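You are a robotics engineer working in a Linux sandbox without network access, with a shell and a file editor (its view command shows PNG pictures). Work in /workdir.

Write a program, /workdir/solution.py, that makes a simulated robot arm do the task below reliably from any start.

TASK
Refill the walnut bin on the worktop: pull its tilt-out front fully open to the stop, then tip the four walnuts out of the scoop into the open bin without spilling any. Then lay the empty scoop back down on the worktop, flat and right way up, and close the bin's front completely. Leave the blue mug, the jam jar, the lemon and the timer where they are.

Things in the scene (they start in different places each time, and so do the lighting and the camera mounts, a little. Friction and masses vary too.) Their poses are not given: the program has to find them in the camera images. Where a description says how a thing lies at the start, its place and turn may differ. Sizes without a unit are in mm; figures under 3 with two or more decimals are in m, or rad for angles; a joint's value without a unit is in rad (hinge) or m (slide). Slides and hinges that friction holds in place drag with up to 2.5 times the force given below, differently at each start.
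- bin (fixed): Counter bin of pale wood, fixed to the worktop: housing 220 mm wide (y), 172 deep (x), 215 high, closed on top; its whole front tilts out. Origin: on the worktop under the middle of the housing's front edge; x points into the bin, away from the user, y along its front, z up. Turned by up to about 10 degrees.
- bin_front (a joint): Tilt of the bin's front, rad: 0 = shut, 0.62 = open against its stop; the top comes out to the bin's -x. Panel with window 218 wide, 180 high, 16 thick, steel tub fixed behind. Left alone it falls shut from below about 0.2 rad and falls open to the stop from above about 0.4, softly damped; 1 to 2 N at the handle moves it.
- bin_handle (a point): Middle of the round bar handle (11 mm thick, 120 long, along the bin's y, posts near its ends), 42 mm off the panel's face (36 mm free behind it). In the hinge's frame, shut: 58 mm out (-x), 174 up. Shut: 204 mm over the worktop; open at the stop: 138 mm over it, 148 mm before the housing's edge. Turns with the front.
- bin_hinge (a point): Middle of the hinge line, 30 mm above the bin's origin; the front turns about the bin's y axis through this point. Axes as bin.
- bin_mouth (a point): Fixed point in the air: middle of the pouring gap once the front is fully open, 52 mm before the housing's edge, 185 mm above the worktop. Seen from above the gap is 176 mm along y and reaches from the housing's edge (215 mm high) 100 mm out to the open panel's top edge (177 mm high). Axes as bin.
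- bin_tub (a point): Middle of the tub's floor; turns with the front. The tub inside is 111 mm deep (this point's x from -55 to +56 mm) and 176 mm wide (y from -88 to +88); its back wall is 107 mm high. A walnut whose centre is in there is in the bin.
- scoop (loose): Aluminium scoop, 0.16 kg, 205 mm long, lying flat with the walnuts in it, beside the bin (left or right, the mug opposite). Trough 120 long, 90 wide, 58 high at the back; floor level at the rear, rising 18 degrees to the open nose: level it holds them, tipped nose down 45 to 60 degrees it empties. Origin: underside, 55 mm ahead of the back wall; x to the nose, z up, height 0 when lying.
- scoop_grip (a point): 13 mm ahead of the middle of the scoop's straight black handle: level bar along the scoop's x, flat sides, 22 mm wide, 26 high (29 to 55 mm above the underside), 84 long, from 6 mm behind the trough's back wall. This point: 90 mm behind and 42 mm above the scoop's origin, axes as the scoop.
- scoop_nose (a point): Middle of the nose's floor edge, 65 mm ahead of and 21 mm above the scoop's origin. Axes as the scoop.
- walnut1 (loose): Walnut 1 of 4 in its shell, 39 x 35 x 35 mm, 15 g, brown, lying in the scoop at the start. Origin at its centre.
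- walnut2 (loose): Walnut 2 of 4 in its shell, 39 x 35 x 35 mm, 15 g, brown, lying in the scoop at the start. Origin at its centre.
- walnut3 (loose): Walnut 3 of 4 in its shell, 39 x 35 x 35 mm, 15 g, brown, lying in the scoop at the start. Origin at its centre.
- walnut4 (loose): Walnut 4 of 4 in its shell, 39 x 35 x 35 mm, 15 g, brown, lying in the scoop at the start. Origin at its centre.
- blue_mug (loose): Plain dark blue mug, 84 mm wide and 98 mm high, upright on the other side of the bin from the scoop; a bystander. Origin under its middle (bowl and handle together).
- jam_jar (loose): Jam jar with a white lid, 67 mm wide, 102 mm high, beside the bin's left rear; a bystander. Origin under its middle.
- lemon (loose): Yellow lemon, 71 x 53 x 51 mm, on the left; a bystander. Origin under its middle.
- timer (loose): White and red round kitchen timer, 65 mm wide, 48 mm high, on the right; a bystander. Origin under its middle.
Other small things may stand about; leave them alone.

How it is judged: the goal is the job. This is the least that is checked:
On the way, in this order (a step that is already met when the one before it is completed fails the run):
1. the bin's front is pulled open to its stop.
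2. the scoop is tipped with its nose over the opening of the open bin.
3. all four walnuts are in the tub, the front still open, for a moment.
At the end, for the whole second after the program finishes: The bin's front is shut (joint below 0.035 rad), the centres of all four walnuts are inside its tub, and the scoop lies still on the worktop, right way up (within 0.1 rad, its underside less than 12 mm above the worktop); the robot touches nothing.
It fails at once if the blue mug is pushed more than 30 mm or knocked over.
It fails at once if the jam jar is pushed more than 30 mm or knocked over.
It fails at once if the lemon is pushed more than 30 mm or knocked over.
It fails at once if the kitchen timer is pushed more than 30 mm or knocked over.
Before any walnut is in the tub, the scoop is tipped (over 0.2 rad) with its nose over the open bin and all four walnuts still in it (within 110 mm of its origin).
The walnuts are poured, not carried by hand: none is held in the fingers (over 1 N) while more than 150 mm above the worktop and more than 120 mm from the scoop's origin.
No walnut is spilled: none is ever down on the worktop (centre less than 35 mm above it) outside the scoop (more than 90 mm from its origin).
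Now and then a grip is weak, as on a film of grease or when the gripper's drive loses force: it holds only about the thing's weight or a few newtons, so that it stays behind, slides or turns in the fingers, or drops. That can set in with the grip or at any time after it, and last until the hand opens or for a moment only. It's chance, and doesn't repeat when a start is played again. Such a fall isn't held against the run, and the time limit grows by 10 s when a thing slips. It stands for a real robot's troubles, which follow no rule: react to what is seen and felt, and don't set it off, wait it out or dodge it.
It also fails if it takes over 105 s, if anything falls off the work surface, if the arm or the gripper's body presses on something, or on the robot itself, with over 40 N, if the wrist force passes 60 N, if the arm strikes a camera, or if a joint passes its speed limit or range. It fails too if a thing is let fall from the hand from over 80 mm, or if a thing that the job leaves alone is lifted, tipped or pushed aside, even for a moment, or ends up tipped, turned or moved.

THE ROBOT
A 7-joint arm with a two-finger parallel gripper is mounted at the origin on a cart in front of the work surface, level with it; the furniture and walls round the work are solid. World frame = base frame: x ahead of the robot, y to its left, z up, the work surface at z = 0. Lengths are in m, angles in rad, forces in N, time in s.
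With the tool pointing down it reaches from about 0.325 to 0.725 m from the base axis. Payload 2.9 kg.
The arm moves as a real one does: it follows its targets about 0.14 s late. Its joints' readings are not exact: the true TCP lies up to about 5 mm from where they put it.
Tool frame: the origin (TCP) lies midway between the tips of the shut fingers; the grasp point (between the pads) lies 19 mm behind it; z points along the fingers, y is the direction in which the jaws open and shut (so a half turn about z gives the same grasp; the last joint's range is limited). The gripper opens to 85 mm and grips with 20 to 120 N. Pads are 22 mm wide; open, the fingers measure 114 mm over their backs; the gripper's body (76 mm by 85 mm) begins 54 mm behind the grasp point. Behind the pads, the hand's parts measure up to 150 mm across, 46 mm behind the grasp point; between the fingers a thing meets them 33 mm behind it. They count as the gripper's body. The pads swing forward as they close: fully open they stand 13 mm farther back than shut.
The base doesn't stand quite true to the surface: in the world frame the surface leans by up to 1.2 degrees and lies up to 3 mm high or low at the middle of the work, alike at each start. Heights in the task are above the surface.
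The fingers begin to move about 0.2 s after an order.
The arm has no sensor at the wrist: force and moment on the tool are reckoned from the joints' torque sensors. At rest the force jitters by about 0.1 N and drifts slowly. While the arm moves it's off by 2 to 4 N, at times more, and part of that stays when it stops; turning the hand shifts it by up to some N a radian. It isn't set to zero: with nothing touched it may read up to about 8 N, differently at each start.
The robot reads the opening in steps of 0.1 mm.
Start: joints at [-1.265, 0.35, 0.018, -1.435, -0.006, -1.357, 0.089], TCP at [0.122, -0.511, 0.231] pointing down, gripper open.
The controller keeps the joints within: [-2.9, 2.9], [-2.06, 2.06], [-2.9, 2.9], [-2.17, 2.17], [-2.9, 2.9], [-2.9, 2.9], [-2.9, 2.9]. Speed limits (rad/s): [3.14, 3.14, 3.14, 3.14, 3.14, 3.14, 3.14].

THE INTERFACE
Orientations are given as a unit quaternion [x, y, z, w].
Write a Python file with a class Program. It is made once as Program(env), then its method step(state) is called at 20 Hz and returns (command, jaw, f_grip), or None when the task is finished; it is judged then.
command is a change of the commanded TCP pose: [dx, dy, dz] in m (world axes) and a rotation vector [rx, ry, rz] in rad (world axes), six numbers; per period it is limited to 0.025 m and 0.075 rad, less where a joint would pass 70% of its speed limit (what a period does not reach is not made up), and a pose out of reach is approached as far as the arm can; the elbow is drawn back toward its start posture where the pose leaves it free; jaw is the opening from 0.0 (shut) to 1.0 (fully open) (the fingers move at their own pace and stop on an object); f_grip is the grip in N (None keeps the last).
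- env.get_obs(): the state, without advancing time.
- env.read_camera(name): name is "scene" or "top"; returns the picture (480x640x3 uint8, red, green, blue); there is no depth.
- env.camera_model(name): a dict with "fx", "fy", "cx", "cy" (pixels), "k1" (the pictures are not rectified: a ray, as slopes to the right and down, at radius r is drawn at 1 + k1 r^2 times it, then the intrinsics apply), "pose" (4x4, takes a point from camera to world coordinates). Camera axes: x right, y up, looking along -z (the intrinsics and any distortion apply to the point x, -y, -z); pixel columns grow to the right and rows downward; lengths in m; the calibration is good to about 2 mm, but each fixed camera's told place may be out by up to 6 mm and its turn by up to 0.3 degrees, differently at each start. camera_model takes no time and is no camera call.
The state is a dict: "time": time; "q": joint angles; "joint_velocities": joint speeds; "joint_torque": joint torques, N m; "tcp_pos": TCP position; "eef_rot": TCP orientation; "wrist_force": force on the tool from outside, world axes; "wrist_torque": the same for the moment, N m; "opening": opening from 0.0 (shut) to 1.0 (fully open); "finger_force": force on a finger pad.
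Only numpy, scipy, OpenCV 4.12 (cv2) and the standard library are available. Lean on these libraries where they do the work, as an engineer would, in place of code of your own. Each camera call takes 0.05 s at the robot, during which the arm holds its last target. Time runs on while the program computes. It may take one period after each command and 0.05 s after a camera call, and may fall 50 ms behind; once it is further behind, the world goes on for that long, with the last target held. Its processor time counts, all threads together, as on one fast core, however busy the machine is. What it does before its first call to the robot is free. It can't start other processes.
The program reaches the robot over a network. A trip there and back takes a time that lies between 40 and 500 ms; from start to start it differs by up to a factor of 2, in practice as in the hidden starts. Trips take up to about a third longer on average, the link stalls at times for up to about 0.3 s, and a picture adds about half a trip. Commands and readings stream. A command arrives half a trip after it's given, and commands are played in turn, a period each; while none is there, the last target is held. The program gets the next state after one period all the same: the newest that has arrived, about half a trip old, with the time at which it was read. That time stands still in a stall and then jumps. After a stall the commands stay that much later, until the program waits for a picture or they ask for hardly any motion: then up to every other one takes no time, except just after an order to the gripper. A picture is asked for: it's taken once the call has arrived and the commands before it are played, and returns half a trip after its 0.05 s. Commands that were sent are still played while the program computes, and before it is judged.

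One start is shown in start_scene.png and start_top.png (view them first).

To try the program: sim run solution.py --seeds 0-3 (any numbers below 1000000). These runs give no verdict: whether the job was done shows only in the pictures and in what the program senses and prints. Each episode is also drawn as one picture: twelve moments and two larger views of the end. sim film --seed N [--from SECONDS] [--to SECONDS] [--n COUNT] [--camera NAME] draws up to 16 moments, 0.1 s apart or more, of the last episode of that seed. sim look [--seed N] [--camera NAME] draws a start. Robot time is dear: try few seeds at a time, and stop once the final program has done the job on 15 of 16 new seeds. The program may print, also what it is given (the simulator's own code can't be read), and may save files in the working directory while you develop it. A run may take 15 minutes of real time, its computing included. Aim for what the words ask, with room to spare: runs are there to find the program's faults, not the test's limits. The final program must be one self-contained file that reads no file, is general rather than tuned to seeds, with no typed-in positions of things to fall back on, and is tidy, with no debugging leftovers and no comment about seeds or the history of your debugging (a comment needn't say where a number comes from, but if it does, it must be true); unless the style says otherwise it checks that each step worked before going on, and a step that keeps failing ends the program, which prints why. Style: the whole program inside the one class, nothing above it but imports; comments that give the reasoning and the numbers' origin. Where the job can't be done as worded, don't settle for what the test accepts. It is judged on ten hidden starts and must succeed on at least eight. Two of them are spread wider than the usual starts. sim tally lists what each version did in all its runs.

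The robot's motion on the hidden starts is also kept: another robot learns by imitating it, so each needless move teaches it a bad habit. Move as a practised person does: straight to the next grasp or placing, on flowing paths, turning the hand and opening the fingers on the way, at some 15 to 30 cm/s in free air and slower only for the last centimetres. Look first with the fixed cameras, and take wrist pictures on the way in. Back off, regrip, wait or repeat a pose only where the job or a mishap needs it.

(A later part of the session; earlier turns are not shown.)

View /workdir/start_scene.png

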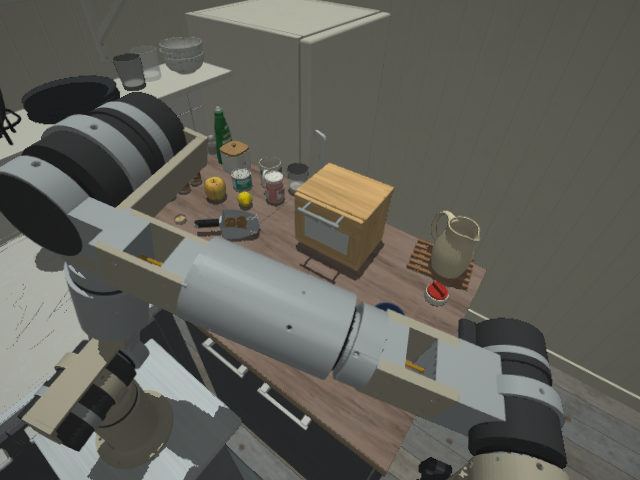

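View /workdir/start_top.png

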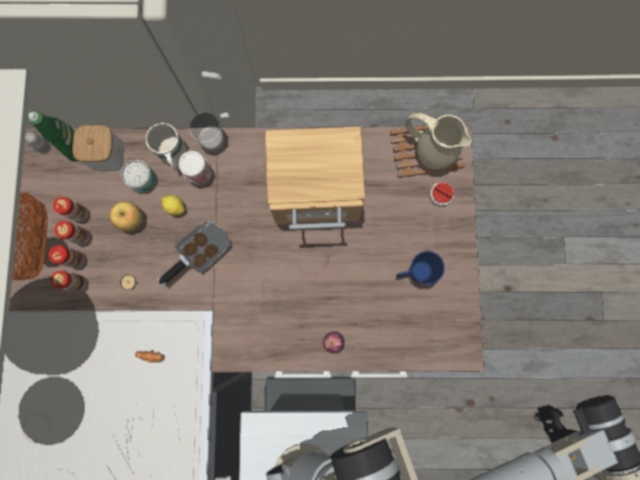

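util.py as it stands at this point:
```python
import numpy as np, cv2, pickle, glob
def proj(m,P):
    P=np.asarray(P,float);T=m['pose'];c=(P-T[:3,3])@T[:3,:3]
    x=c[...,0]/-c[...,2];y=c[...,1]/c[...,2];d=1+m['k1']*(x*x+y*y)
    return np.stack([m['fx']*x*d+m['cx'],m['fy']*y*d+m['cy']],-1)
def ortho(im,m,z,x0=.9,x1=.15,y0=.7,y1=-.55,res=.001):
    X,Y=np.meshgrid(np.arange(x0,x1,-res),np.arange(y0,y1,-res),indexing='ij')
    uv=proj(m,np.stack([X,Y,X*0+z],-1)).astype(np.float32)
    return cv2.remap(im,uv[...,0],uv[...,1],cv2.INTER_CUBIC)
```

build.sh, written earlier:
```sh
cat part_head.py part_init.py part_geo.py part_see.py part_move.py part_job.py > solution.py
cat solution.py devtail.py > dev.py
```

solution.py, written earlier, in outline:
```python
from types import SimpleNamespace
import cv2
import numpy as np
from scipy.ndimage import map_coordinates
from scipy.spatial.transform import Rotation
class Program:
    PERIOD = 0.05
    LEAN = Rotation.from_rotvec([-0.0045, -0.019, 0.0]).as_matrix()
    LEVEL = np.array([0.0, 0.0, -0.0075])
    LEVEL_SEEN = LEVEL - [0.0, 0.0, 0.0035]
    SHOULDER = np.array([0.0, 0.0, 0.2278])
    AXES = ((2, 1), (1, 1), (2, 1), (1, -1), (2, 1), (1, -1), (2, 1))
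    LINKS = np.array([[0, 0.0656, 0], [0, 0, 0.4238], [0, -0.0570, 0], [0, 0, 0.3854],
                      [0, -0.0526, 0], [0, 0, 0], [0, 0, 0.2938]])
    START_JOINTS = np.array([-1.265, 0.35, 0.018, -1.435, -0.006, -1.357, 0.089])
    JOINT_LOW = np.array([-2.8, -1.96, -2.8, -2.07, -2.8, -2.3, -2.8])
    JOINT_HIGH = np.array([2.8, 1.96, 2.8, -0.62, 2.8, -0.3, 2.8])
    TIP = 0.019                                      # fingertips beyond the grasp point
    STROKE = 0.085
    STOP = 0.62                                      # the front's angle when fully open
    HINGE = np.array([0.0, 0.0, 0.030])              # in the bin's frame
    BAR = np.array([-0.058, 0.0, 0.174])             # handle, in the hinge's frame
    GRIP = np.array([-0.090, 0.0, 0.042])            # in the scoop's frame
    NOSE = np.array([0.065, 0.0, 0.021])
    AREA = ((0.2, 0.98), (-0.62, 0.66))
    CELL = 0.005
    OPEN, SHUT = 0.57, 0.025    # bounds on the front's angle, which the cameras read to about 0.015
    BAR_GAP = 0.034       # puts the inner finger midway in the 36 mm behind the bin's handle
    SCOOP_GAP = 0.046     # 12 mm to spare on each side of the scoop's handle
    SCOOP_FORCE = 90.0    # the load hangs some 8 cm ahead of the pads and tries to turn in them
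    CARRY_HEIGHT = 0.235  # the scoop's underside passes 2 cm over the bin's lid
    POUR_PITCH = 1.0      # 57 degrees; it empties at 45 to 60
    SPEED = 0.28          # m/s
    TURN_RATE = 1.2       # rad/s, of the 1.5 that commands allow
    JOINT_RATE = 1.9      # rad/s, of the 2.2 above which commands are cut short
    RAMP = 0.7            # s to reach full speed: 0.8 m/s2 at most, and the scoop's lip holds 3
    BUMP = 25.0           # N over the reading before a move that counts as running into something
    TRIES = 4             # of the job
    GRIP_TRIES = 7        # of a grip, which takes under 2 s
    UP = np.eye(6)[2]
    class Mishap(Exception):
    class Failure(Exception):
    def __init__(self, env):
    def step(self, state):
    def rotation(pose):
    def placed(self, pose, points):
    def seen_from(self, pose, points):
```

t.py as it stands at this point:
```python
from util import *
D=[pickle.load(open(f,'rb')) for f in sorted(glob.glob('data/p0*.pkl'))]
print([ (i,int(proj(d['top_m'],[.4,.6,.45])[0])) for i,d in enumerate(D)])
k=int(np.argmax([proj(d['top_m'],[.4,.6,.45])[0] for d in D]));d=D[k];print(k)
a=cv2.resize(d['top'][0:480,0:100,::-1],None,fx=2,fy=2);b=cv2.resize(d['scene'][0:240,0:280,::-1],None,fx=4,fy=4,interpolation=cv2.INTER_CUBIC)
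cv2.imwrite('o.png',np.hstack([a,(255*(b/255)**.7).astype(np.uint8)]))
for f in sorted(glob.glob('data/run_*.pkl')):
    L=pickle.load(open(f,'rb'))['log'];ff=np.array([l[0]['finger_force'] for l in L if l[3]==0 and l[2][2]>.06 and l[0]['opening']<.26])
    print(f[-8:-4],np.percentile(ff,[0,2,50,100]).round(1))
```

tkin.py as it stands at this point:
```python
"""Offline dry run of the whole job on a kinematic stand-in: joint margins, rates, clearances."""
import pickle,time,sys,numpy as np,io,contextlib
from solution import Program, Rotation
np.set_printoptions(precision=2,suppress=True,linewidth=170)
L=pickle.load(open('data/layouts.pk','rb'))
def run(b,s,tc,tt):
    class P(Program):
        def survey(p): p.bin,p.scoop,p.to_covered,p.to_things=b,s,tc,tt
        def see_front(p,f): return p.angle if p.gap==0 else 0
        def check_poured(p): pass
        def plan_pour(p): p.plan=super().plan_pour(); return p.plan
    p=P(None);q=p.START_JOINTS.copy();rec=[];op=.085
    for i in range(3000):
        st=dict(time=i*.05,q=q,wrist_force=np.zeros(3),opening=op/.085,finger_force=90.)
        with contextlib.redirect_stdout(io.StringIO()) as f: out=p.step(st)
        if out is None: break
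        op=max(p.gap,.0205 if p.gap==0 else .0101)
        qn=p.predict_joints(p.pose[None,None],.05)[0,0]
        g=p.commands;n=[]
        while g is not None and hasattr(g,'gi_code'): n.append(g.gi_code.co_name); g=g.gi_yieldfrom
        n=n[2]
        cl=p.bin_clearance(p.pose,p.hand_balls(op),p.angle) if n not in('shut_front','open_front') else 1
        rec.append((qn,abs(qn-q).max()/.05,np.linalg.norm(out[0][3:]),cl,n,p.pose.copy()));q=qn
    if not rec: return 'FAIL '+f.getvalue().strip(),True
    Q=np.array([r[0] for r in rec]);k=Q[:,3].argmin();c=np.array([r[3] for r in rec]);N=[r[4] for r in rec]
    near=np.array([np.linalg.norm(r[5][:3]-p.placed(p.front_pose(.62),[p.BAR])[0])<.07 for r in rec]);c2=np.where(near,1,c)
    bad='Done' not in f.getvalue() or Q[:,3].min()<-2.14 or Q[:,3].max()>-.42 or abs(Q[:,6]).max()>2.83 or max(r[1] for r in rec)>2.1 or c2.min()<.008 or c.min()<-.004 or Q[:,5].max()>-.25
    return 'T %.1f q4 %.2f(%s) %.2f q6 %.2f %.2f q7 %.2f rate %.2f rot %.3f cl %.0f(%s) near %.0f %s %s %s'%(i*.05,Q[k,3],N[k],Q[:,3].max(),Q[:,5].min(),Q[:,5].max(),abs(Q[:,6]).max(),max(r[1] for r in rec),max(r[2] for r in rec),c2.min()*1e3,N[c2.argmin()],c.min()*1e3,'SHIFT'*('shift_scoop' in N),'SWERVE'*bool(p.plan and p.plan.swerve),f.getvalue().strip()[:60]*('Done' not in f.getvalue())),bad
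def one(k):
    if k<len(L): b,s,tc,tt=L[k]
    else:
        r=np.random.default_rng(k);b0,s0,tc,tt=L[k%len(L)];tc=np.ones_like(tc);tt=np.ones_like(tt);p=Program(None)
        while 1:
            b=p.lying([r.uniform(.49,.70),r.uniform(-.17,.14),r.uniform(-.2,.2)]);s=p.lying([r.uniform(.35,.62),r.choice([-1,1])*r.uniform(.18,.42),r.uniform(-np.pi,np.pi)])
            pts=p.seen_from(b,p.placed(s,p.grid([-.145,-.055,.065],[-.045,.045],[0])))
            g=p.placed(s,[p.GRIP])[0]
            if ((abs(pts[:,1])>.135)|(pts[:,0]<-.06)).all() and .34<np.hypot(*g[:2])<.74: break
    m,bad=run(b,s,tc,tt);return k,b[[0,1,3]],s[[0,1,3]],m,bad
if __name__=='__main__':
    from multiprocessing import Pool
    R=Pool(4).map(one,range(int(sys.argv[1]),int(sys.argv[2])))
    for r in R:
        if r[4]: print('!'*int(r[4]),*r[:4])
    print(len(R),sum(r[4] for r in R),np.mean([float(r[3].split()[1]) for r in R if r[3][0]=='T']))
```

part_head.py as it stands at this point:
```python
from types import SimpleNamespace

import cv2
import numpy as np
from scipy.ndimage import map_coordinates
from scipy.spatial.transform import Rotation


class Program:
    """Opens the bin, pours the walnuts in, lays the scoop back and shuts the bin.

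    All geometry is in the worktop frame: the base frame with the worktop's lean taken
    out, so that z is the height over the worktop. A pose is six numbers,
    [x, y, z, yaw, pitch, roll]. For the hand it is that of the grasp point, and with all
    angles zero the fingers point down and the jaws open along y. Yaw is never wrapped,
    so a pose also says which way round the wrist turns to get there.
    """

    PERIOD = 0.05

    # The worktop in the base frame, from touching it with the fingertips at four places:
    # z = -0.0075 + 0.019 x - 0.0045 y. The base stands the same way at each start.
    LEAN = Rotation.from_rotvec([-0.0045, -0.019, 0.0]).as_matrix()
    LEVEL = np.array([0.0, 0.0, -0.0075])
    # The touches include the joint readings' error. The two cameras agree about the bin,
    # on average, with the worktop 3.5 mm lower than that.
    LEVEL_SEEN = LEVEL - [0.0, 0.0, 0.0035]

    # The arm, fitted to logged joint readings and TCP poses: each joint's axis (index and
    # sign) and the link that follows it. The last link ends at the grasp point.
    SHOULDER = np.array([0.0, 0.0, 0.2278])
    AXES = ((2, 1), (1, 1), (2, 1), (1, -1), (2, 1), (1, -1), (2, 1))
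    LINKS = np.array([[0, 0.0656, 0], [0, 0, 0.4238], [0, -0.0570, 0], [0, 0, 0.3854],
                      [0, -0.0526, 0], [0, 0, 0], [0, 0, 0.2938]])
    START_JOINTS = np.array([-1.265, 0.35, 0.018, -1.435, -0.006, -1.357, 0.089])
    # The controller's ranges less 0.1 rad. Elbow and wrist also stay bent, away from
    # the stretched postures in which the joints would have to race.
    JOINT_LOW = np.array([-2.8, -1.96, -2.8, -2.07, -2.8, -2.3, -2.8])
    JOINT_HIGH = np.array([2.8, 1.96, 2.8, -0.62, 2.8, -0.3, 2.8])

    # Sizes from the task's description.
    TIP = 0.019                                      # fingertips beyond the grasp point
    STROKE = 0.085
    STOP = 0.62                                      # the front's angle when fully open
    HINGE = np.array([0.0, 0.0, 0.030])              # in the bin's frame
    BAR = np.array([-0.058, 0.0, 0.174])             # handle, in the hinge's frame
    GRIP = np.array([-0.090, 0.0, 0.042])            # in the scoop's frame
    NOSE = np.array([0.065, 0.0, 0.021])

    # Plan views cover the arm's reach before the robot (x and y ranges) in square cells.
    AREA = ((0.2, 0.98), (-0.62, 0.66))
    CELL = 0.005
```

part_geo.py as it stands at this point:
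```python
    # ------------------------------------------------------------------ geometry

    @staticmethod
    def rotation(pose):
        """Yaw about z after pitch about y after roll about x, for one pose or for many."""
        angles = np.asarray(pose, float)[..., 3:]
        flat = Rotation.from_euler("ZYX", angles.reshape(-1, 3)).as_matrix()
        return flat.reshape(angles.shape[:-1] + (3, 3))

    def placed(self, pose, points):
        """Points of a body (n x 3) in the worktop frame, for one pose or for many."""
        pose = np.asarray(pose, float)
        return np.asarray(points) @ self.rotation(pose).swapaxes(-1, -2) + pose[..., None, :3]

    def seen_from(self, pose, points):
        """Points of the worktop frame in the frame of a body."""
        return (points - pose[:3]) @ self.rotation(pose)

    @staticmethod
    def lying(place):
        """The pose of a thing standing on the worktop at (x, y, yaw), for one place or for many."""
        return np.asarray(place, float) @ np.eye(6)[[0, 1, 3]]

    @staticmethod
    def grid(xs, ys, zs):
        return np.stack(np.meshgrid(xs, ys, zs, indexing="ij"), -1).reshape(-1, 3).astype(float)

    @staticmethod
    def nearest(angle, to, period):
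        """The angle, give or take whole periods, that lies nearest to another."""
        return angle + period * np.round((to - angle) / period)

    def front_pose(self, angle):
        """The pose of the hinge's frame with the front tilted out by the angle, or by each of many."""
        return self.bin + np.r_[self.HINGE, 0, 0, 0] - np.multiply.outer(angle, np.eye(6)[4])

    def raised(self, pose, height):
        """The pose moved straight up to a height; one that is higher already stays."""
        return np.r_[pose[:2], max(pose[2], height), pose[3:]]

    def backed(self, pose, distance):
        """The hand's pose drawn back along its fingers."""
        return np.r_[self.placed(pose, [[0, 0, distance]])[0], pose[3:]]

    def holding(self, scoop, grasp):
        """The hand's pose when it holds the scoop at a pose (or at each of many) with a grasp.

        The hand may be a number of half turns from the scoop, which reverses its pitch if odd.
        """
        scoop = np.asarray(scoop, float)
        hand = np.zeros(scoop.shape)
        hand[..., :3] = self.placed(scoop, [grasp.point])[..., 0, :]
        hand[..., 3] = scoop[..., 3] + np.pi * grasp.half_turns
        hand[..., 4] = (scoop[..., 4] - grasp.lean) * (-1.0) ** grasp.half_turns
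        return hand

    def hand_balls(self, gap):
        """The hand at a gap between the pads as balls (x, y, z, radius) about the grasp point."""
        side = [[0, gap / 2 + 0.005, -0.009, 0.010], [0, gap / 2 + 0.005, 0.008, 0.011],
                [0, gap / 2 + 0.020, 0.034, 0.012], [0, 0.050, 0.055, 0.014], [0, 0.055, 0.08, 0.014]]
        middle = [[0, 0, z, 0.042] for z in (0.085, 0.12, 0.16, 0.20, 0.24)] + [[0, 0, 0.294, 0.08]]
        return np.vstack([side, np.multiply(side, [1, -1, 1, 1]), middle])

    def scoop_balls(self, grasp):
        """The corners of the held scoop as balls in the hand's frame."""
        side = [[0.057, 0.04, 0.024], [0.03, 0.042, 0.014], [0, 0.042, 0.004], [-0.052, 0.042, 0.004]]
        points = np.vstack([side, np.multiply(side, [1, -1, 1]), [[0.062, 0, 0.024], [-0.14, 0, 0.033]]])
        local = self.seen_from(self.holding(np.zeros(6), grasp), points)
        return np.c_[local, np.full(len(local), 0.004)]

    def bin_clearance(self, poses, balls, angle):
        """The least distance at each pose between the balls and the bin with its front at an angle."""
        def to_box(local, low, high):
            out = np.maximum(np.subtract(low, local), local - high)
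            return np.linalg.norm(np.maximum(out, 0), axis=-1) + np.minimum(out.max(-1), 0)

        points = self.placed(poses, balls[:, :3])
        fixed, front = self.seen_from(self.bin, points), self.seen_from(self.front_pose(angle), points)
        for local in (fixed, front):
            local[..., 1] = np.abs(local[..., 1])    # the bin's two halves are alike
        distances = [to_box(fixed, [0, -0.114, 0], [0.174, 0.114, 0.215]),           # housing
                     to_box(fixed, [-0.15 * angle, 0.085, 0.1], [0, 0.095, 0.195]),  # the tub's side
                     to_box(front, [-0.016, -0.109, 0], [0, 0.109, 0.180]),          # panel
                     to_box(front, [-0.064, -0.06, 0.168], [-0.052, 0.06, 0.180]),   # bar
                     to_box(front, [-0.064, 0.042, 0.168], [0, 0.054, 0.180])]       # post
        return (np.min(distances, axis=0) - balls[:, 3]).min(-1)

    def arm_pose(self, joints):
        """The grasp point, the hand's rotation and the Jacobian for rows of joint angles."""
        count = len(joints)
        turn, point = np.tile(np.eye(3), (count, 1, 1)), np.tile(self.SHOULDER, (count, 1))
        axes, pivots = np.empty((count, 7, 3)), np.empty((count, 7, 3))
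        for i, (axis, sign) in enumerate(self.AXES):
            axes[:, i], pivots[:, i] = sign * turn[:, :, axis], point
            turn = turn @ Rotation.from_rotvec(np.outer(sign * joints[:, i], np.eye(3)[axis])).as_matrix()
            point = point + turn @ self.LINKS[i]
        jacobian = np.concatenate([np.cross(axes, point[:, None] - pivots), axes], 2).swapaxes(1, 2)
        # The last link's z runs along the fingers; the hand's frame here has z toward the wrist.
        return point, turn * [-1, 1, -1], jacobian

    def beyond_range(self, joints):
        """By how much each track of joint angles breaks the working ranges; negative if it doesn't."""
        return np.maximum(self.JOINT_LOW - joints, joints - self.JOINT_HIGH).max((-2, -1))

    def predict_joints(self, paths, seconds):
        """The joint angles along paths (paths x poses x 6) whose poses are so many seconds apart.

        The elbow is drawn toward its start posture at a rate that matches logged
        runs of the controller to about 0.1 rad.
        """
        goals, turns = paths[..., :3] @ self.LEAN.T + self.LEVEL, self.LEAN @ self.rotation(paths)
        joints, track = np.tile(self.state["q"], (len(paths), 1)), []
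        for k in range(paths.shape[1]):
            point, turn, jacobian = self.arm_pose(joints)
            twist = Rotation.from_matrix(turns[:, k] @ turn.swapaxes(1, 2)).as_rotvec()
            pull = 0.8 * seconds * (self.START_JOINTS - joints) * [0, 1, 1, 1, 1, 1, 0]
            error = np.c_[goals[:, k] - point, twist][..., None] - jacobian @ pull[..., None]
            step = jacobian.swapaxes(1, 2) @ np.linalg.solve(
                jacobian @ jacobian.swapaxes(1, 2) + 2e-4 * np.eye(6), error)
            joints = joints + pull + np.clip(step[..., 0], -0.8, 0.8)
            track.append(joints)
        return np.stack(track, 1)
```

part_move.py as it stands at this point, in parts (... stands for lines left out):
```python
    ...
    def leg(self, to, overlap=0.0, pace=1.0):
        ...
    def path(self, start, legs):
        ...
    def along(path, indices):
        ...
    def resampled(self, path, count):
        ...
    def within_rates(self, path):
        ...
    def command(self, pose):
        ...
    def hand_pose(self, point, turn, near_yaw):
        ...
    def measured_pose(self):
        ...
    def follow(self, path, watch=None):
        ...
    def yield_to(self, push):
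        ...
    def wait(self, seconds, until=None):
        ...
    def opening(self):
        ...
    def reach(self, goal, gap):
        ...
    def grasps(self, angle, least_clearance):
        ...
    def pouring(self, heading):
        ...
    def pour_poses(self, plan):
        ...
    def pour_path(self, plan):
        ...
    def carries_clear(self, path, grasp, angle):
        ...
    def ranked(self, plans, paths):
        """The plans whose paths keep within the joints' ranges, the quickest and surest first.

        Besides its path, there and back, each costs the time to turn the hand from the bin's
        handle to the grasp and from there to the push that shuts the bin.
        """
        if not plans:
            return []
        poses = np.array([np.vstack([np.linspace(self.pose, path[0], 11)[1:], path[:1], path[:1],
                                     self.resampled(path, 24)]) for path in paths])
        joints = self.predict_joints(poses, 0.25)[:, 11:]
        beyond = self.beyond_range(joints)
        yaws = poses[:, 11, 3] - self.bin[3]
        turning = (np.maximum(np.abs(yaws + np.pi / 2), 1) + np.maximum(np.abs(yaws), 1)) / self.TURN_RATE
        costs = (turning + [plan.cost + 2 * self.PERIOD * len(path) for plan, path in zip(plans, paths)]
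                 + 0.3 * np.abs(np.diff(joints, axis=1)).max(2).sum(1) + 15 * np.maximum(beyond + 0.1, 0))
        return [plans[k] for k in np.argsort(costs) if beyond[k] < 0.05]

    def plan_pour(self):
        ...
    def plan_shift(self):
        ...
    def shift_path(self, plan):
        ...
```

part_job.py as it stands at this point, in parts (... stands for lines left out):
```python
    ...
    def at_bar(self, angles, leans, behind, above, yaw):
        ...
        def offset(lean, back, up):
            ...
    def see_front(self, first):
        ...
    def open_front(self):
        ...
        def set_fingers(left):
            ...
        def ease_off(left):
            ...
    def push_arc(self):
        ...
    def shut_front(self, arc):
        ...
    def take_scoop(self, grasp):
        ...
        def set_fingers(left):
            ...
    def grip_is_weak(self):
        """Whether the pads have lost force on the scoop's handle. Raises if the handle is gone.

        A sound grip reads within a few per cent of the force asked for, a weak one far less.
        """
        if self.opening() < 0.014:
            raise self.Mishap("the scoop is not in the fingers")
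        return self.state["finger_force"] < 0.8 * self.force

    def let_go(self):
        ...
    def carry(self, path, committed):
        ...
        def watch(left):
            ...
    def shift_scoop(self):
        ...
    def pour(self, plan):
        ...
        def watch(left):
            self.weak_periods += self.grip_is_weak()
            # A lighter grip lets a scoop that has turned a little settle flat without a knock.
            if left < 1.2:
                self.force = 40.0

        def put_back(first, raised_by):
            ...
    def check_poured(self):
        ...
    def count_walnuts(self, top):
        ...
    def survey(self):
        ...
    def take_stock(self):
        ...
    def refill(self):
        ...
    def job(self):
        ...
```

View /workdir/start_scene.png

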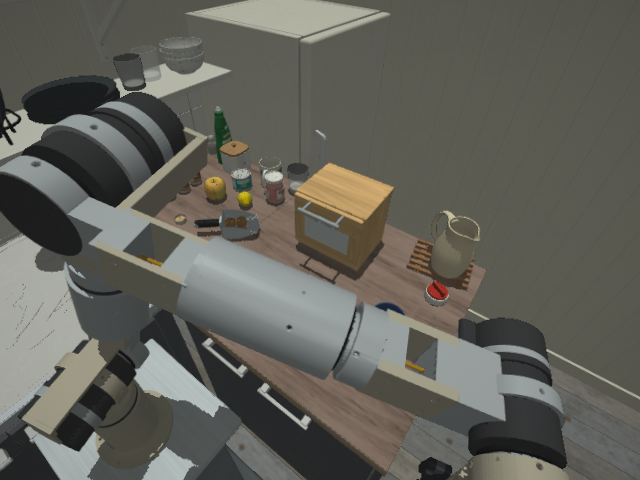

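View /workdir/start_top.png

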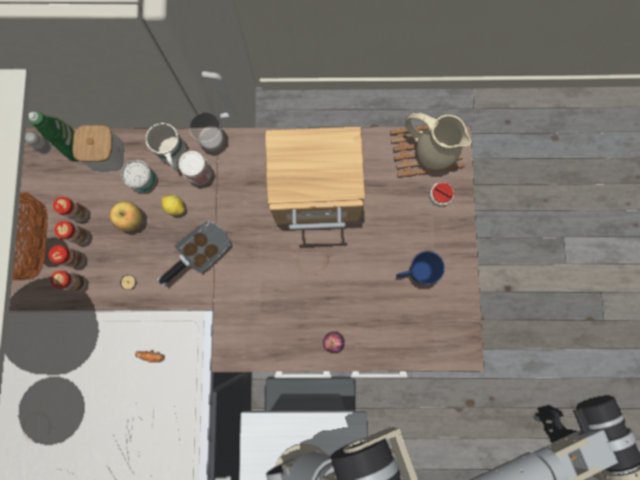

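```bash
cd /workdir && cat > tri.py <<'E'
import pickle,glob,cv2,numpy as np
from util import proj
F=sorted(glob.glob('data/p0*.pkl'));print(len(F))
d=pickle.load(open(F[9],'rb'));print(type(d), d.keys() if hasattr(d,'keys') else [type(x) for x in d])
E
python3 tri.py; sed -n 1,25p tsee.py
```

```text
14
<class 'dict'> dict_keys(['st', 'top', 'top_m', 'scene', 'scene_m', 'st2'])
import time,sys
from util import *
exec(open('part_head.py').read()+open('part_geo.py').read()+open('part_see.py').read())
np.set_printoptions(precision=3,suppress=True,linewidth=170)
D=[pickle.load(open(f,'rb')) for f in sorted(glob.glob('data/p*.pkl'))]
class Env:
    def __init__(s,d): s.d=d
    def read_camera(s,n): return s.d[n]
    def camera_model(s,n): return s.d[n+'_m']
m=dict(D[0]['top_m']); T=np.eye(4);T[:3,3]=np.mean([d['top_m']['pose'][:3,3] for d in D],0);T[:3,:3]=Rotation.from_matrix([d['top_m']['pose'][:3,:3] for d in D]).mean().as_matrix();m['pose']=T
D+=[dict(top=cv2.imread(f'pics/look_{i}.png')[...,::-1],top_m=m) for i in range(15,111)]
tiles=[];res=[];maps=[]
for k,d in enumerate(D):
    p=Program();p.env=Env(d);p.worktop_colour=None;p.camera_error=dict(top=np.zeros(3),scene=np.zeros(3))
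    t=time.time();top=p.look('top');sc=p.look('scene') if 'scene' in d else top
    b=p.find_bin(top,sc);t1=time.time();s=p.find_scoop(top);ss=p.match(top,p.scoop_pattern(),s);t2=time.time();p.bin=b;p.scoop=s;p.map_worktop(top)
    a=p.front_angle(top);sa=0;a2=p.front_angle(sc)
    print(k,b[[0,1,3]],s[[0,1,3]],'%.2f nuts %.1f ang %.3f %.2f'%(ss,p.walnut_cover(top)*10,a,sa),a2 and '%.3f %.2f'%(a2,0),'t %.2f %.2f'%(t1-t,t2-t1))
    if k in (0,14,41,42,70,71,85,102): maps.append(np.hstack([np.clip(p.to_covered*4000,0,255),np.clip(p.to_things*4000,0,255),p.plan_view(top,'light',.03)[0]*100-330])[::-1,::-1])
    res.append((b,s,p.to_covered,p.to_things))
    pr=lambda P:proj(d['top_m'],P@p.LEAN.T+p.LEVEL)
    c=pr(p.placed(s,[[-.04,0,.03]]))[0].astype(int)
    im=cv2.resize(d['top'][c[1]-50:c[1]+50,c[0]-50:c[0]+50,::-1],None,fx=2,fy=2,interpolation=cv2.INTER_CUBIC)
    for u in pr(p.placed(s,[[-.145,0,.05],[-.09,0,.05],[-.055,.045,.058],[-.055,-.045,.058],[.065,0,.021],[.05,.045,.03],[.05,-.045,.03]])): cv2.circle(im,tuple(((u-c+50.5)*2).astype(int)),1,(0,255,0),-1)
    cv2.putText(im,'%d %.2f'%(k,ss),(2,12),0,.45,(0,255,255));tiles.append(im)
```

```bash
cd /workdir && cat > tri.py <<'E'
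import pickle,glob,cv2,numpy as np
from util import proj
F=sorted(glob.glob('data/p0*.pkl'))
D=[pickle.load(open(f,'rb')) for f in F]
top=np.hstack([cv2.resize(d['top'][:,:110,::-1],None,fx=1.2,fy=1.2) for d in D])
sc=np.vstack([np.hstack([d['scene'][:180,:264,::-1] for d in D[i:i+7]]) for i in (0,7)])
w=min(top.shape[1],sc.shape[1])
cv2.imwrite('o.png',np.vstack([top[:,:w],sc[:,:w]]))
def ray(m,u):
    x=(u[0]-m['cx'])/m['fx'];y=(u[1]-m['cy'])/m['fy'];a,b=x,y
    for _ in range(20): s=1+m['k1']*(a*a+b*b);a,b=x/s,y/s
    v=m['pose'][:3,:3]@[a,-b,-1];return m['pose'][:3,3],v/np.linalg.norm(v)
def tri(rs):
    A=sum(np.eye(3)-np.outer(v,v) for o,v in rs);b=sum((np.eye(3)-np.outer(v,v))@o for o,v in rs);p=np.linalg.solve(A,b)
    return p,[np.linalg.norm(np.cross(p-o,v)) for o,v in rs]
d=D[9];p,e=tri([ray(d['top_m'],(46,57)),ray(d['scene_m'],(216,56))]);print(p,e)
for u in [(5,478),(15,285)]:
  for z in (p[2],p[2]+.05,p[2]+.1):
    o,v=ray(d['top_m'],u);print(u,o+v*(z-o[2])/v[2])
print(d['top_m']['pose'][:3,3],d['scene_m']['pose'][:3,3])
for d in D: print(proj(d['top_m'],p),proj(d['scene_m'],p))
E
python3 tri.py
```

View /workdir/o.png

```text
[0.89018326 0.57197299 0.37547014] [np.float64(0.006149799290613625), np.float64(0.006149799290613902)]
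(5, 478) [0.06008131 0.55954146 0.37547014]
(5, 478) [0.07242037 0.53259544 0.42547014]
(5, 478) [0.08475943 0.50564941 0.47547014]
(15, 285) [0.41345466 0.58229552 0.37547014]
(15, 285) [0.4094084  0.55429443 0.42547014]
(15, 285) [0.40536215 0.52629334 0.47547014]
[ 0.32619121 -0.02158902  1.45379342] [ 0.01290087 -0.38747739  0.77748577]
[17.4009894  49.29110966] [225.99939641  59.61794389]
[33.90586023 59.85619869] [223.10936454  53.56478968]
[28.24105163 59.13815755] [241.97094536  56.29062953]
[29.37752269 64.81654753] [222.19858632  68.9273181 ]
[32.74450348 47.8610526 ] [223.2401469   62.34117627]
[14.64526034 69.6572128 ] [223.30677571  50.99170767]
[ 8.03702782 49.82992575] [216.63544314  68.47275621]
[22.21067026 66.07988321] [221.41667401  66.92715424]
[18.01463077 64.07593407] [225.05951512  58.63181394]
[43.89721413 59.04733769] [217.81252555  55.77791872]
[36.03285906 52.54893635] [230.55110259  47.01017254]
[31.08229712 56.73831254] [238.11348911  55.97451111]
[27.50332705 67.26463626] [224.73232056  67.24849053]
[26.64469252 57.11390008] [225.97603602  47.1897767 ]
```

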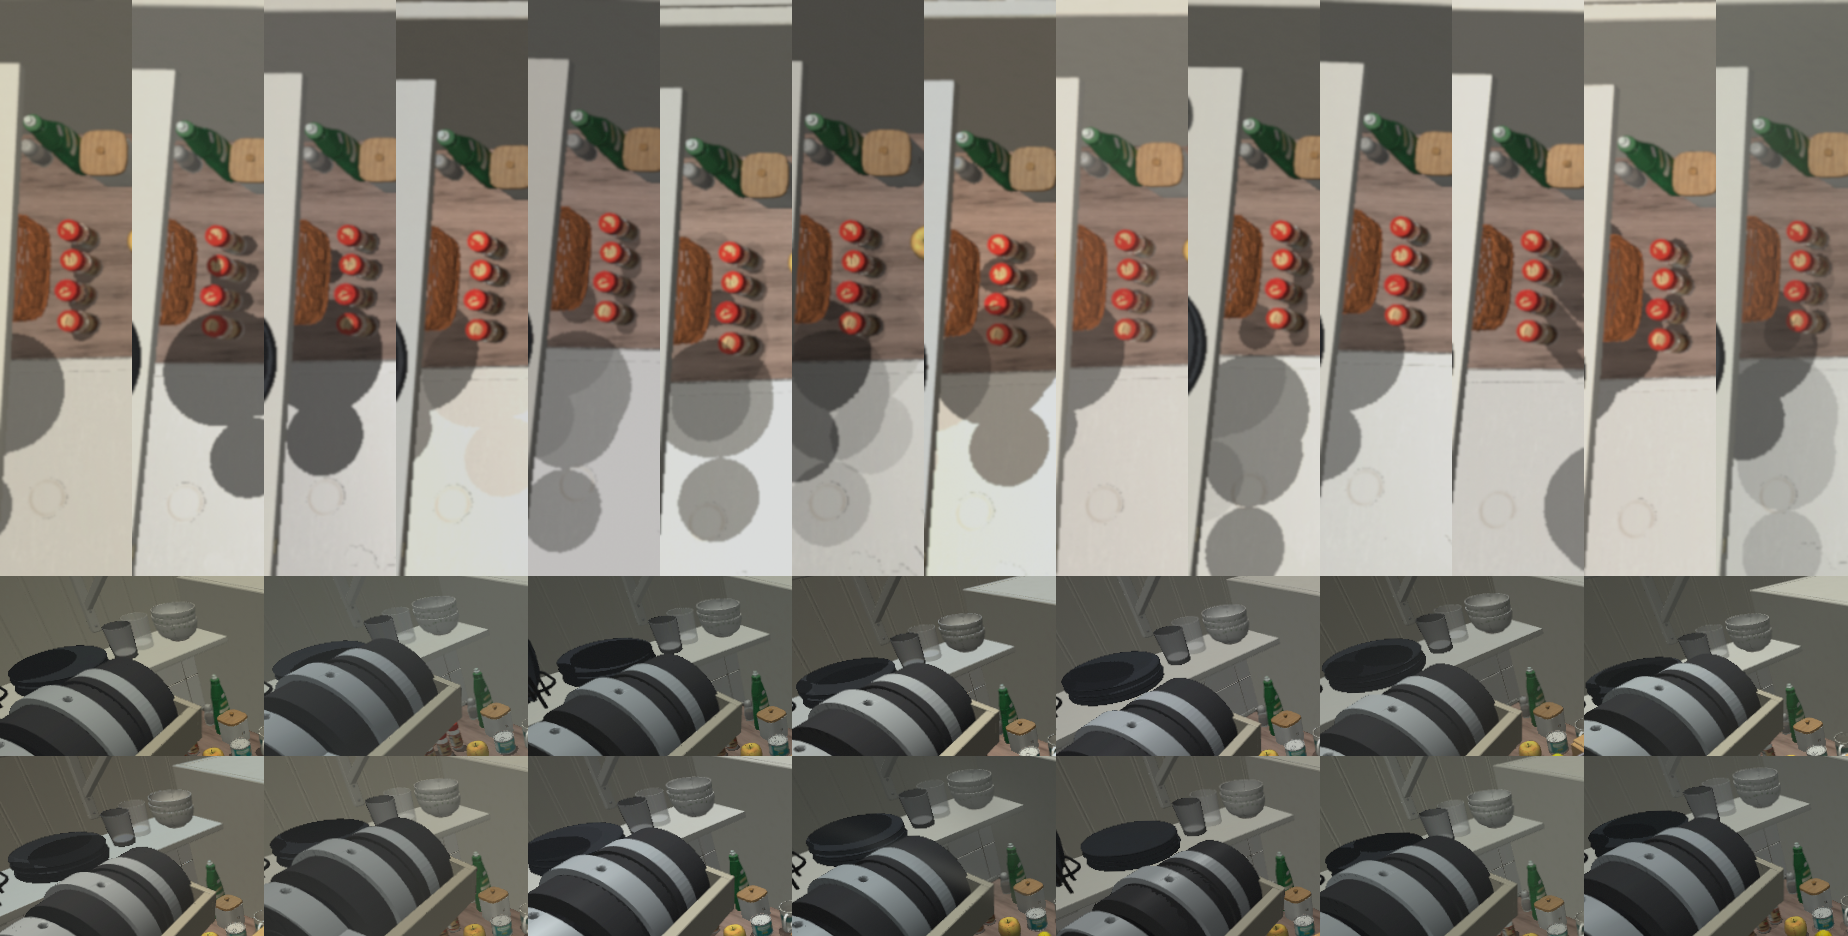

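```bash
cd /workdir && cat devtail.py | head -40; ls -t data/run_*.pkl | head; cat > tsh.py <<'E'
import pickle,glob,os,numpy as np
from solution import Program, Rotation
np.set_printoptions(precision=3,suppress=True,linewidth=170)
p=Program(None)
def wrist(q):
    turn,point=np.eye(3),p.SHOULDER.copy()
    for i,(a,s) in enumerate(p.AXES[:5]):
        turn=turn@Rotation.from_rotvec(s*q[i]*np.eye(3)[a]).as_matrix();point=point+turn@p.LINKS[i]
    return point,turn[:,1]
for f in sorted(glob.glob('data/run_*.pkl'),key=os.path.getmtime)[-26:]:
    d=pickle.load(open(f,'rb'))
    log=d['log'] if isinstance(d,dict) else d
    S=[r if isinstance(r,dict) else r[0] for r in log]
    S=[s.get('st',s) for s in S]
    W=[wrist(s['q']) for s in S];e=np.array([max(w[1]+.126*a[1],w[1]-.035*a[1])+.05*np.sqrt(1-a[1]**2) for w,a in W]);k=e.argmax()
    print(f,len(S),'t %.2f ymax %.3f'%(S[k]['time'],e[k]),*W[k])
E
python3 tsh.py
```

```text


import pickle, os
Base = Program
class Program(Base):
    def __init__(s, env):
        s.log=[]; s.pics=[]
        class E:
            def read_camera(_, n):
                im=env.read_camera(n); s.pics.append(dict(n=n,im=im,m=env.camera_model(n),t=s.state['time'],pose=s.pose.copy())); return im
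            def camera_model(_, n): return env.camera_model(n)
            def get_obs(_): return env.get_obs()
        np.set_printoptions(precision=3,suppress=True,linewidth=200)
        super().__init__(E())
    def step(s, st):
        out=None
        try:
            out=super().step(st)
            g=s.commands; names=[]
            while g is not None and hasattr(g,'gi_code'): names.append(g.gi_code.co_name); g=g.gi_yieldfrom
            s.log.append((st,s.pose.copy(),s.measured_pose(),s.gap,'/'.join(names[1:])))
            return out
        finally:
            if out is None:
                f='/workdir/data/run_%d.pkl'%os.getpid(); print(f)
                pickle.dump(dict(log=s.log,pics=s.pics,bin=s.bin,scoop=s.scoop,err=s.camera_error,col=s.worktop_colour),open(f,'wb'))
data/run_3175.pkl
data/run_3176.pkl
data/run_3177.pkl
data/run_3144.pkl
data/run_2986.pkl
data/run_2983.pkl
data/run_2982.pkl
data/run_2988.pkl
data/run_2637.pkl
data/run_2643.pkl
data/run_2375.pkl 473 t 18.23 ymax 0.433 [0.389 0.316 0.487] [-0.774  0.615 -0.149]
data/run_2377.pkl 442 t 10.45 ymax 0.420 [0.463 0.291 0.471] [-0.628  0.776  0.064]
data/run_2378.pkl 498 t 12.40 ymax 0.482 [0.372 0.371 0.492] [-0.825  0.547 -0.143]
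data/run_2376.pkl 553 t 7.99 ymax 0.414 [0.482 0.286 0.438] [-0.641  0.764 -0.071]
data/run_2599.pkl 398 t 15.90 ymax 0.446 [0.395 0.328 0.488] [-0.771  0.624 -0.126]
data/run_2598.pkl 436 t 14.05 ymax 0.233 [0.599 0.098 0.547] [-0.298  0.933 -0.203]
data/run_2597.pkl 505 t 17.18 ymax 0.349 [0.47  0.223 0.559] [-0.564  0.734 -0.379]
data/run_2600.pkl 448 t 11.33 ymax 0.388 [0.409 0.259 0.481] [-0.64   0.766 -0.053]
data/run_2629.pkl 477 t 14.78 ymax 0.269 [0.544 0.136 0.603] [-0.378  0.844 -0.379]
data/run_2640.pkl 472 t 17.76 ymax 0.274 [0.438 0.139 0.42 ] [-0.201  0.907  0.371]
data/run_2643.pkl 507 t 13.72 ymax 0.353 [0.258 0.237 0.571] [-0.756  0.6   -0.261]
data/run_2637.pkl 359 t 12.85 ymax 0.264 [0.326 0.131 0.573] [-0.506  0.834 -0.219]
data/run_2988.pkl 417 t 15.81 ymax 0.448 [0.397 0.33  0.488] [-0.772  0.622 -0.126]
data/run_2982.pkl 446 t 18.68 ymax 0.456 [0.349 0.337 0.392] [-0.769  0.637  0.054]
data/run_2983.pkl 534 t 15.19 ymax 0.354 [0.26  0.239 0.571] [-0.758  0.598 -0.261]
data/run_2986.pkl 592 t 20.27 ymax 0.181 [0.546 0.047 0.586] [-0.236  0.972  0.022]
data/run_3144.pkl 1036 t 15.15 ymax 0.468 [0.349 0.355 0.543] [-0.775  0.571 -0.27 ]
data/run_3177.pkl 463 t 9.14 ymax 0.515 [0.615 0.388 0.506] [-0.674  0.737 -0.05 ]
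data/run_3176.pkl 474 t 20.33 ymax 0.421 [0.472 0.296 0.506] [-0.633  0.718 -0.288]
data/run_3175.pkl 502 t 19.30 ymax 0.497 [0.565 0.367 0.465] [-0.616  0.784 -0.071]
```

```bash
cd /workdir && python3 - <<'E'
s=open('tkin.py').read()
s=s.replace("def run(b,s,tc,tt):","""def ymax(p,Q):
    pt,turn,J=p.arm_pose(Q);w=pt+turn[:,:,2]*p.LINKS[-1,2];a=-J[:,4,5]
    return w[:,1]+np.maximum(.126*a,0)+.05*np.sqrt(1-a*a)
def run(b,s,tc,tt):""")
s=s.replace("    bad='Done'","    Y=ymax(p,Q)\n    bad=Y.max()>.55 or 'Done'")
s=s.replace("return 'T %.1f q4","return 'T %.1f Y %.3f(%s@%.1f) q4").replace("%(i*.05,Q[k,3]","%(i*.05,Y.max(),N[Y.argmax()],Y.argmax()*.05,Q[k,3]")
open('tkin.py','w').write(s)
E
OMP_NUM_THREADS=1 python3 tkin.py 0 210 | cut -c1-150
```

```text
! 13 [ 0.63 -0.07 -0.08] [ 0.6   0.24 -1.43] T 22.1 Y 0.594(take_scoop@7.2) q4 -2.03(open_front) -0.72 q6 -1.92 -0.58 q7 2.32 rate 1.90 rot 0.059 cl 2
! 28 [ 0.6  -0.1  -0.08] [ 0.53  0.25 -1.22] T 21.8 Y 0.577(follow@16.9) q4 -2.04(open_front) -1.02 q6 -1.92 -0.61 q7 2.34 rate 1.84 rot 0.059 cl 19(f
! 32 [ 0.6  -0.08 -0.08] [ 0.48  0.27 -1.83] T 22.6 Y 0.620(follow@17.8) q4 -2.04(open_front) -0.76 q6 -1.94 -0.62 q7 2.07 rate 1.20 rot 0.062 cl 16(t
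! 37 [0.53 0.04 0.03] [ 0.46 -0.27  0.89] T 21.8 Y 0.240(pour@12.6) q4 -2.13(follow) -1.39 q6 -1.83 -0.78 q7 2.41 rate 1.30 rot 0.059 cl 8(follow) nea
! 42 [0.66 0.05 0.12] [ 0.56  0.37 -1.  ] T 22.2 Y 0.667(take_scoop@7.6) q4 -2.01(follow) -0.79 q6 -1.97 -0.51 q7 2.15 rate 1.86 rot 0.059 cl 12(follo
! 69 [ 0.6  -0.06  0.12] [ 0.58  0.41 -0.83] T 24.1 Y 0.686(follow@18.8) q4 -2.03(open_front) -0.78 q6 -1.99 -0.65 q7 2.05 rate 1.48 rot 0.059 cl 25(f
! 82 [ 0.53 -0.15 -0.07] [ 0.53  0.21 -1.51] T 22.5 Y 0.564(follow@17.4) q4 -2.05(open_front) -1.03 q6 -1.94 -0.71 q7 2.47 rate 1.85 rot 0.059 cl 20(f
! 95 [ 0.56 -0.02 -0.03] [ 0.48  0.32 -1.26] T 22.1 Y 0.645(take_scoop@7.2) q4 -2.07(open_front) -1.03 q6 -1.85 -0.69 q7 2.45 rate 1.83 rot 0.059 cl 1
! 127 [0.51 0.02 0.13] [ 0.39 -0.41  1.36] T 22.8 Y 0.210(pour@13.2) q4 -2.13(follow) -0.74 q6 -1.90 -0.84 q7 2.27 rate 1.28 rot 0.059 cl 17(take_scoo
! 129 [ 0.57  0.11 -0.09] [ 0.4   0.41 -2.85] T 22.5 Y 0.577(follow@17.8) q4 -2.09(open_front) -0.73 q6 -1.80 -0.66 q7 2.27 rate 1.41 rot 0.060 cl 29(
! 138 [ 0.53 -0.14  0.06] [ 0.45  0.24 -1.89] T 23.3 Y 0.592(follow@17.9) q4 -2.05(open_front) -0.90 q6 -1.89 -0.75 q7 1.97 rate 1.23 rot 0.061 cl 22(
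! 143 [0.58 0.13 0.  ] [ 0.53  0.39 -0.71] T 20.6 Y 0.627(follow@16.2) q4 -2.08(open_front) -1.14 q6 -1.74 -0.64 q7 2.18 rate 1.47 rot 0.059 cl 12(fol
! 153 [ 0.69 -0.   -0.16] [ 0.58  0.41 -0.72] T 22.2 Y 0.654(follow@17.4) q4 -2.01(follow) -0.76 q6 -1.88 -0.45 q7 2.09 rate 1.28 rot 0.059 cl 27(take
! 158 [0.69 0.07 0.04] [ 0.51  0.42 -0.96] T 22.2 Y 0.699(follow@17.5) q4 -2.01(follow) -0.67 q6 -1.96 -0.42 q7 2.22 rate 1.76 rot 0.059 cl 26(take_sc
! 164 [ 0.51 -0.06 -0.05] [0.39 0.41 0.22] T 21.6 Y 0.500(pour@8.9) q4 -2.09(open_front) -1.29 q6 -2.08 -0.82 q7 1.64 rate 0.95 rot 0.060 cl 16(take_s
! 173 [ 0.5  -0.01 -0.09] [0.48 0.33 1.85] T 22.6 Y 0.299(pour@9.1) q4 -2.10(open_front) -1.39 q6 -1.88 -0.85 q7 2.41 rate 1.36 rot 0.059 cl 22(follow
! 189 [ 0.56 -0.15 -0.18] [ 0.51  0.41 -1.32] T 24.0 Y 0.656(follow@18.6) q4 -2.05(open_front) -0.67 q6 -2.06 -0.64 q7 2.39 rate 1.39 rot 0.059 cl 22(
! 195 [ 0.5  -0.14  0.11] [ 0.43  0.22 -2.1 ] T 22.7 Y 0.555(follow@17.4) q4 -2.06(open_front) -0.92 q6 -1.90 -0.83 q7 2.06 rate 1.27 rot 0.060 cl 18(
210 18 22.444285714285716
```

```bash
cd /workdir && python3 - <<'E'
import re
def sub(f,a,b):
    s=open(f).read();assert s.count(a)==1,(f,a,s.count(a));open(f,'w').write(s.replace(a,b))
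sub('part_head.py','''    JOINT_HIGH = np.array([2.8, 1.96, 2.8, -0.62, 2.8, -0.3, 2.8])
''','''    JOINT_HIGH = np.array([2.8, 1.96, 2.8, -0.62, 2.8, -0.3, 2.8])
    # A wall shelf runs along the left at the wrist's height. The two cameras put its
    # edge at y = 0.565, and the arm keeps 25 mm short of that.
    LEFT_LIMIT = 0.54
''')
sub('part_geo.py','''        """By how much each track of joint angles breaks the working ranges; negative if it doesn't."""
        return np.maximum(self.JOINT_LOW - joints, joints - self.JOINT_HIGH).max((-2, -1))
''','''        """By how much each track of joint angles breaks the arm's limits; negative if it doesn't.

        The result is in rad, and 1 cm past the left limit counts as 0.05. What gets there first
        is the sixth joint's housing, a drum 0.1 m thick that juts out 0.126 m beside the wrist.
        """
        point, turn, jacobian = self.arm_pose(joints.reshape(-1, 7))
        wrist_y, jut_y = point[:, 1] + self.LINKS[-1, 2] * turn[:, 1, 2], -jacobian[:, 4, 5]
        leftmost = wrist_y + 0.126 * np.maximum(jut_y, 0) + 0.05 * np.sqrt(1.0001 - jut_y ** 2)
        return np.maximum(np.maximum(self.JOINT_LOW - joints, joints - self.JOINT_HIGH).max((-2, -1)),
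                          5 * (leftmost.reshape(joints.shape[:2]).max(1) - self.LEFT_LIMIT))
''')
sub('part_move.py','''        poses = np.array([np.vstack([np.linspace(self.pose, path[0], 11)[1:], path[:1], path[:1],
                                     self.resampled(path, 24)]) for path in paths])
        joints = self.predict_joints(poses, 0.25)[:, 11:]
''','''        above = [self.backed(path[0], 0.055) for path in paths]
        poses = np.array([np.vstack([np.linspace(self.pose, near, 11)[1:], near, path[0], self.resampled(path, 24)])
                          for near, path in zip(above, paths)])
        joints = self.predict_joints(poses, 0.25)[:, 10:]
''')
sub('part_move.py',"The plans whose paths keep within the joints' ranges,","The plans whose paths keep within the arm's limits,")
sub('part_job.py','''            # A lighter grip lets a scoop that has turned a little settle flat without a knock.
            if left < 1.2:
                self.force = 40.0
''','')
sub('part_job.py','0.8 * self.force','0.92 * self.force')
E
sh build.sh; OMP_NUM_THREADS=1 python3 tkin.py 0 410 | cut -c1-220
python3 - <<'E'
import pickle,numpy as np
L=pickle.load(open('/workdir/data/layouts.pk','rb'));S=np.array([l[1][[0,1,3]] for l in L]);B=np.array([l[0][[0,1,3]] for l in L])
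for m in (S[:,1]>B[:,1],S[:,1]<B[:,1]): print(m.sum(),np.percentile(S[m],[0,10,50,90,100],axis=0).round(2))
E
```

```text
! 37 [0.53 0.04 0.03] [ 0.46 -0.27  0.89] T 21.8 Y 0.240(pour@12.6) q4 -2.13(follow) -1.39 q6 -1.83 -0.78 q7 2.41 rate 1.30 rot 0.059 cl 8(follow) near -2   
! 127 [0.51 0.02 0.13] [ 0.39 -0.41  1.36] T 22.8 Y 0.210(pour@13.2) q4 -2.13(follow) -0.74 q6 -1.90 -0.84 q7 2.27 rate 1.28 rot 0.059 cl 17(take_scoop) near -5   
! 164 [ 0.51 -0.06 -0.05] [0.39 0.41 0.22] T 21.6 Y 0.500(pour@8.9) q4 -2.09(open_front) -1.29 q6 -2.08 -0.82 q7 1.64 rate 0.95 rot 0.060 cl 16(take_scoop) near -5   
! 173 [ 0.5  -0.01 -0.09] [0.48 0.33 1.85] T 22.6 Y 0.299(pour@9.1) q4 -2.10(open_front) -1.39 q6 -1.88 -0.85 q7 2.41 rate 1.36 rot 0.059 cl 22(follow) near -5   
! 233 [ 0.51  0.01 -0.16] [ 0.47 -0.36 -3.06] T 25.0 Y 0.277(pour@12.1) q4 -2.10(open_front) -0.76 q6 -2.11 -0.83 q7 2.37 rate 1.89 rot 0.059 cl 27(take_scoop) near -4   
! 239 [ 0.49 -0.09  0.09] [ 0.46  0.24 -0.94] T 21.5 Y 0.518(follow@16.7) q4 -2.09(open_front) -1.40 q6 -1.72 -0.86 q7 2.35 rate 1.84 rot 0.059 cl 18(take_scoop) near -5   
! 326 [ 0.5  -0.01  0.15] [ 0.6  -0.34 -0.28] T 21.8 Y 0.190(pour@12.7) q4 -2.10(open_front) -1.43 q6 -2.02 -0.55 q7 1.52 rate 1.76 rot 0.059 cl 23(follow) near -6   
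! 337 [ 0.5  -0.08  0.11] [0.6  0.33 2.39] T 25.2 Y 0.409(follow@19.9) q4 -2.09(open_front) -0.65 q6 -2.08 -0.86 q7 2.50 rate 1.13 rot 0.059 cl 28(take_scoop) near -5   
! 355 [0.5 0.1 0.1] [ 0.43 -0.35 -2.03] T 24.3 Y 0.424(pour@11.6) q4 -2.11(open_front) -1.37 q6 -1.76 -0.83 q7 2.08 rate 1.25 rot 0.060 cl 17(take_scoop) near -4   
! 364 [ 0.5   0.04 -0.2 ] [ 0.4   0.35 -0.45] T 20.6 Y 0.497(pour@8.9) q4 -2.11(open_front) -1.25 q6 -2.15 -0.82 q7 2.12 rate 0.99 rot 0.059 cl 22(take_scoop) near -4   
! 380 [ 0.5   0.03 -0.09] [0.49 0.39 1.7 ] T 23.0 Y 0.309(pour@8.7) q4 -2.10(open_front) -1.42 q6 -1.84 -0.81 q7 2.46 rate 1.30 rot 0.059 cl 21(take_scoop) near -5   
! 383 [0.5  0.08 0.13] [ 0.56 -0.2  -1.96] T 23.8 Y 0.282(pour@11.2) q4 -2.11(open_front) -1.16 q6 -2.17 -0.85 q7 1.98 rate 1.12 rot 0.059 cl 27(take_scoop) near -6   
! 395 [0.51 0.03 0.16] [0.48 0.35 3.  ] T 24.7 Y 0.465(pour@9.3) q4 -2.10(open_front) -0.77 q6 -2.11 -0.85 q7 2.66 rate 1.10 rot 0.059 cl 28(take_scoop) near -5   
410 13 22.460487804878046
55 [[ 0.39  0.2  -3.05]
 [ 0.46  0.23 -2.35]
 [ 0.54  0.29 -0.06]
 [ 0.58  0.35  2.57]
 [ 0.6   0.41  3.  ]]
55 [[ 0.35 -0.4  -3.1 ]
 [ 0.39 -0.37 -2.42]
 [ 0.47 -0.3   0.28]
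 [ 0.57 -0.22  2.17]
 [ 0.59 -0.17  3.03]]
```

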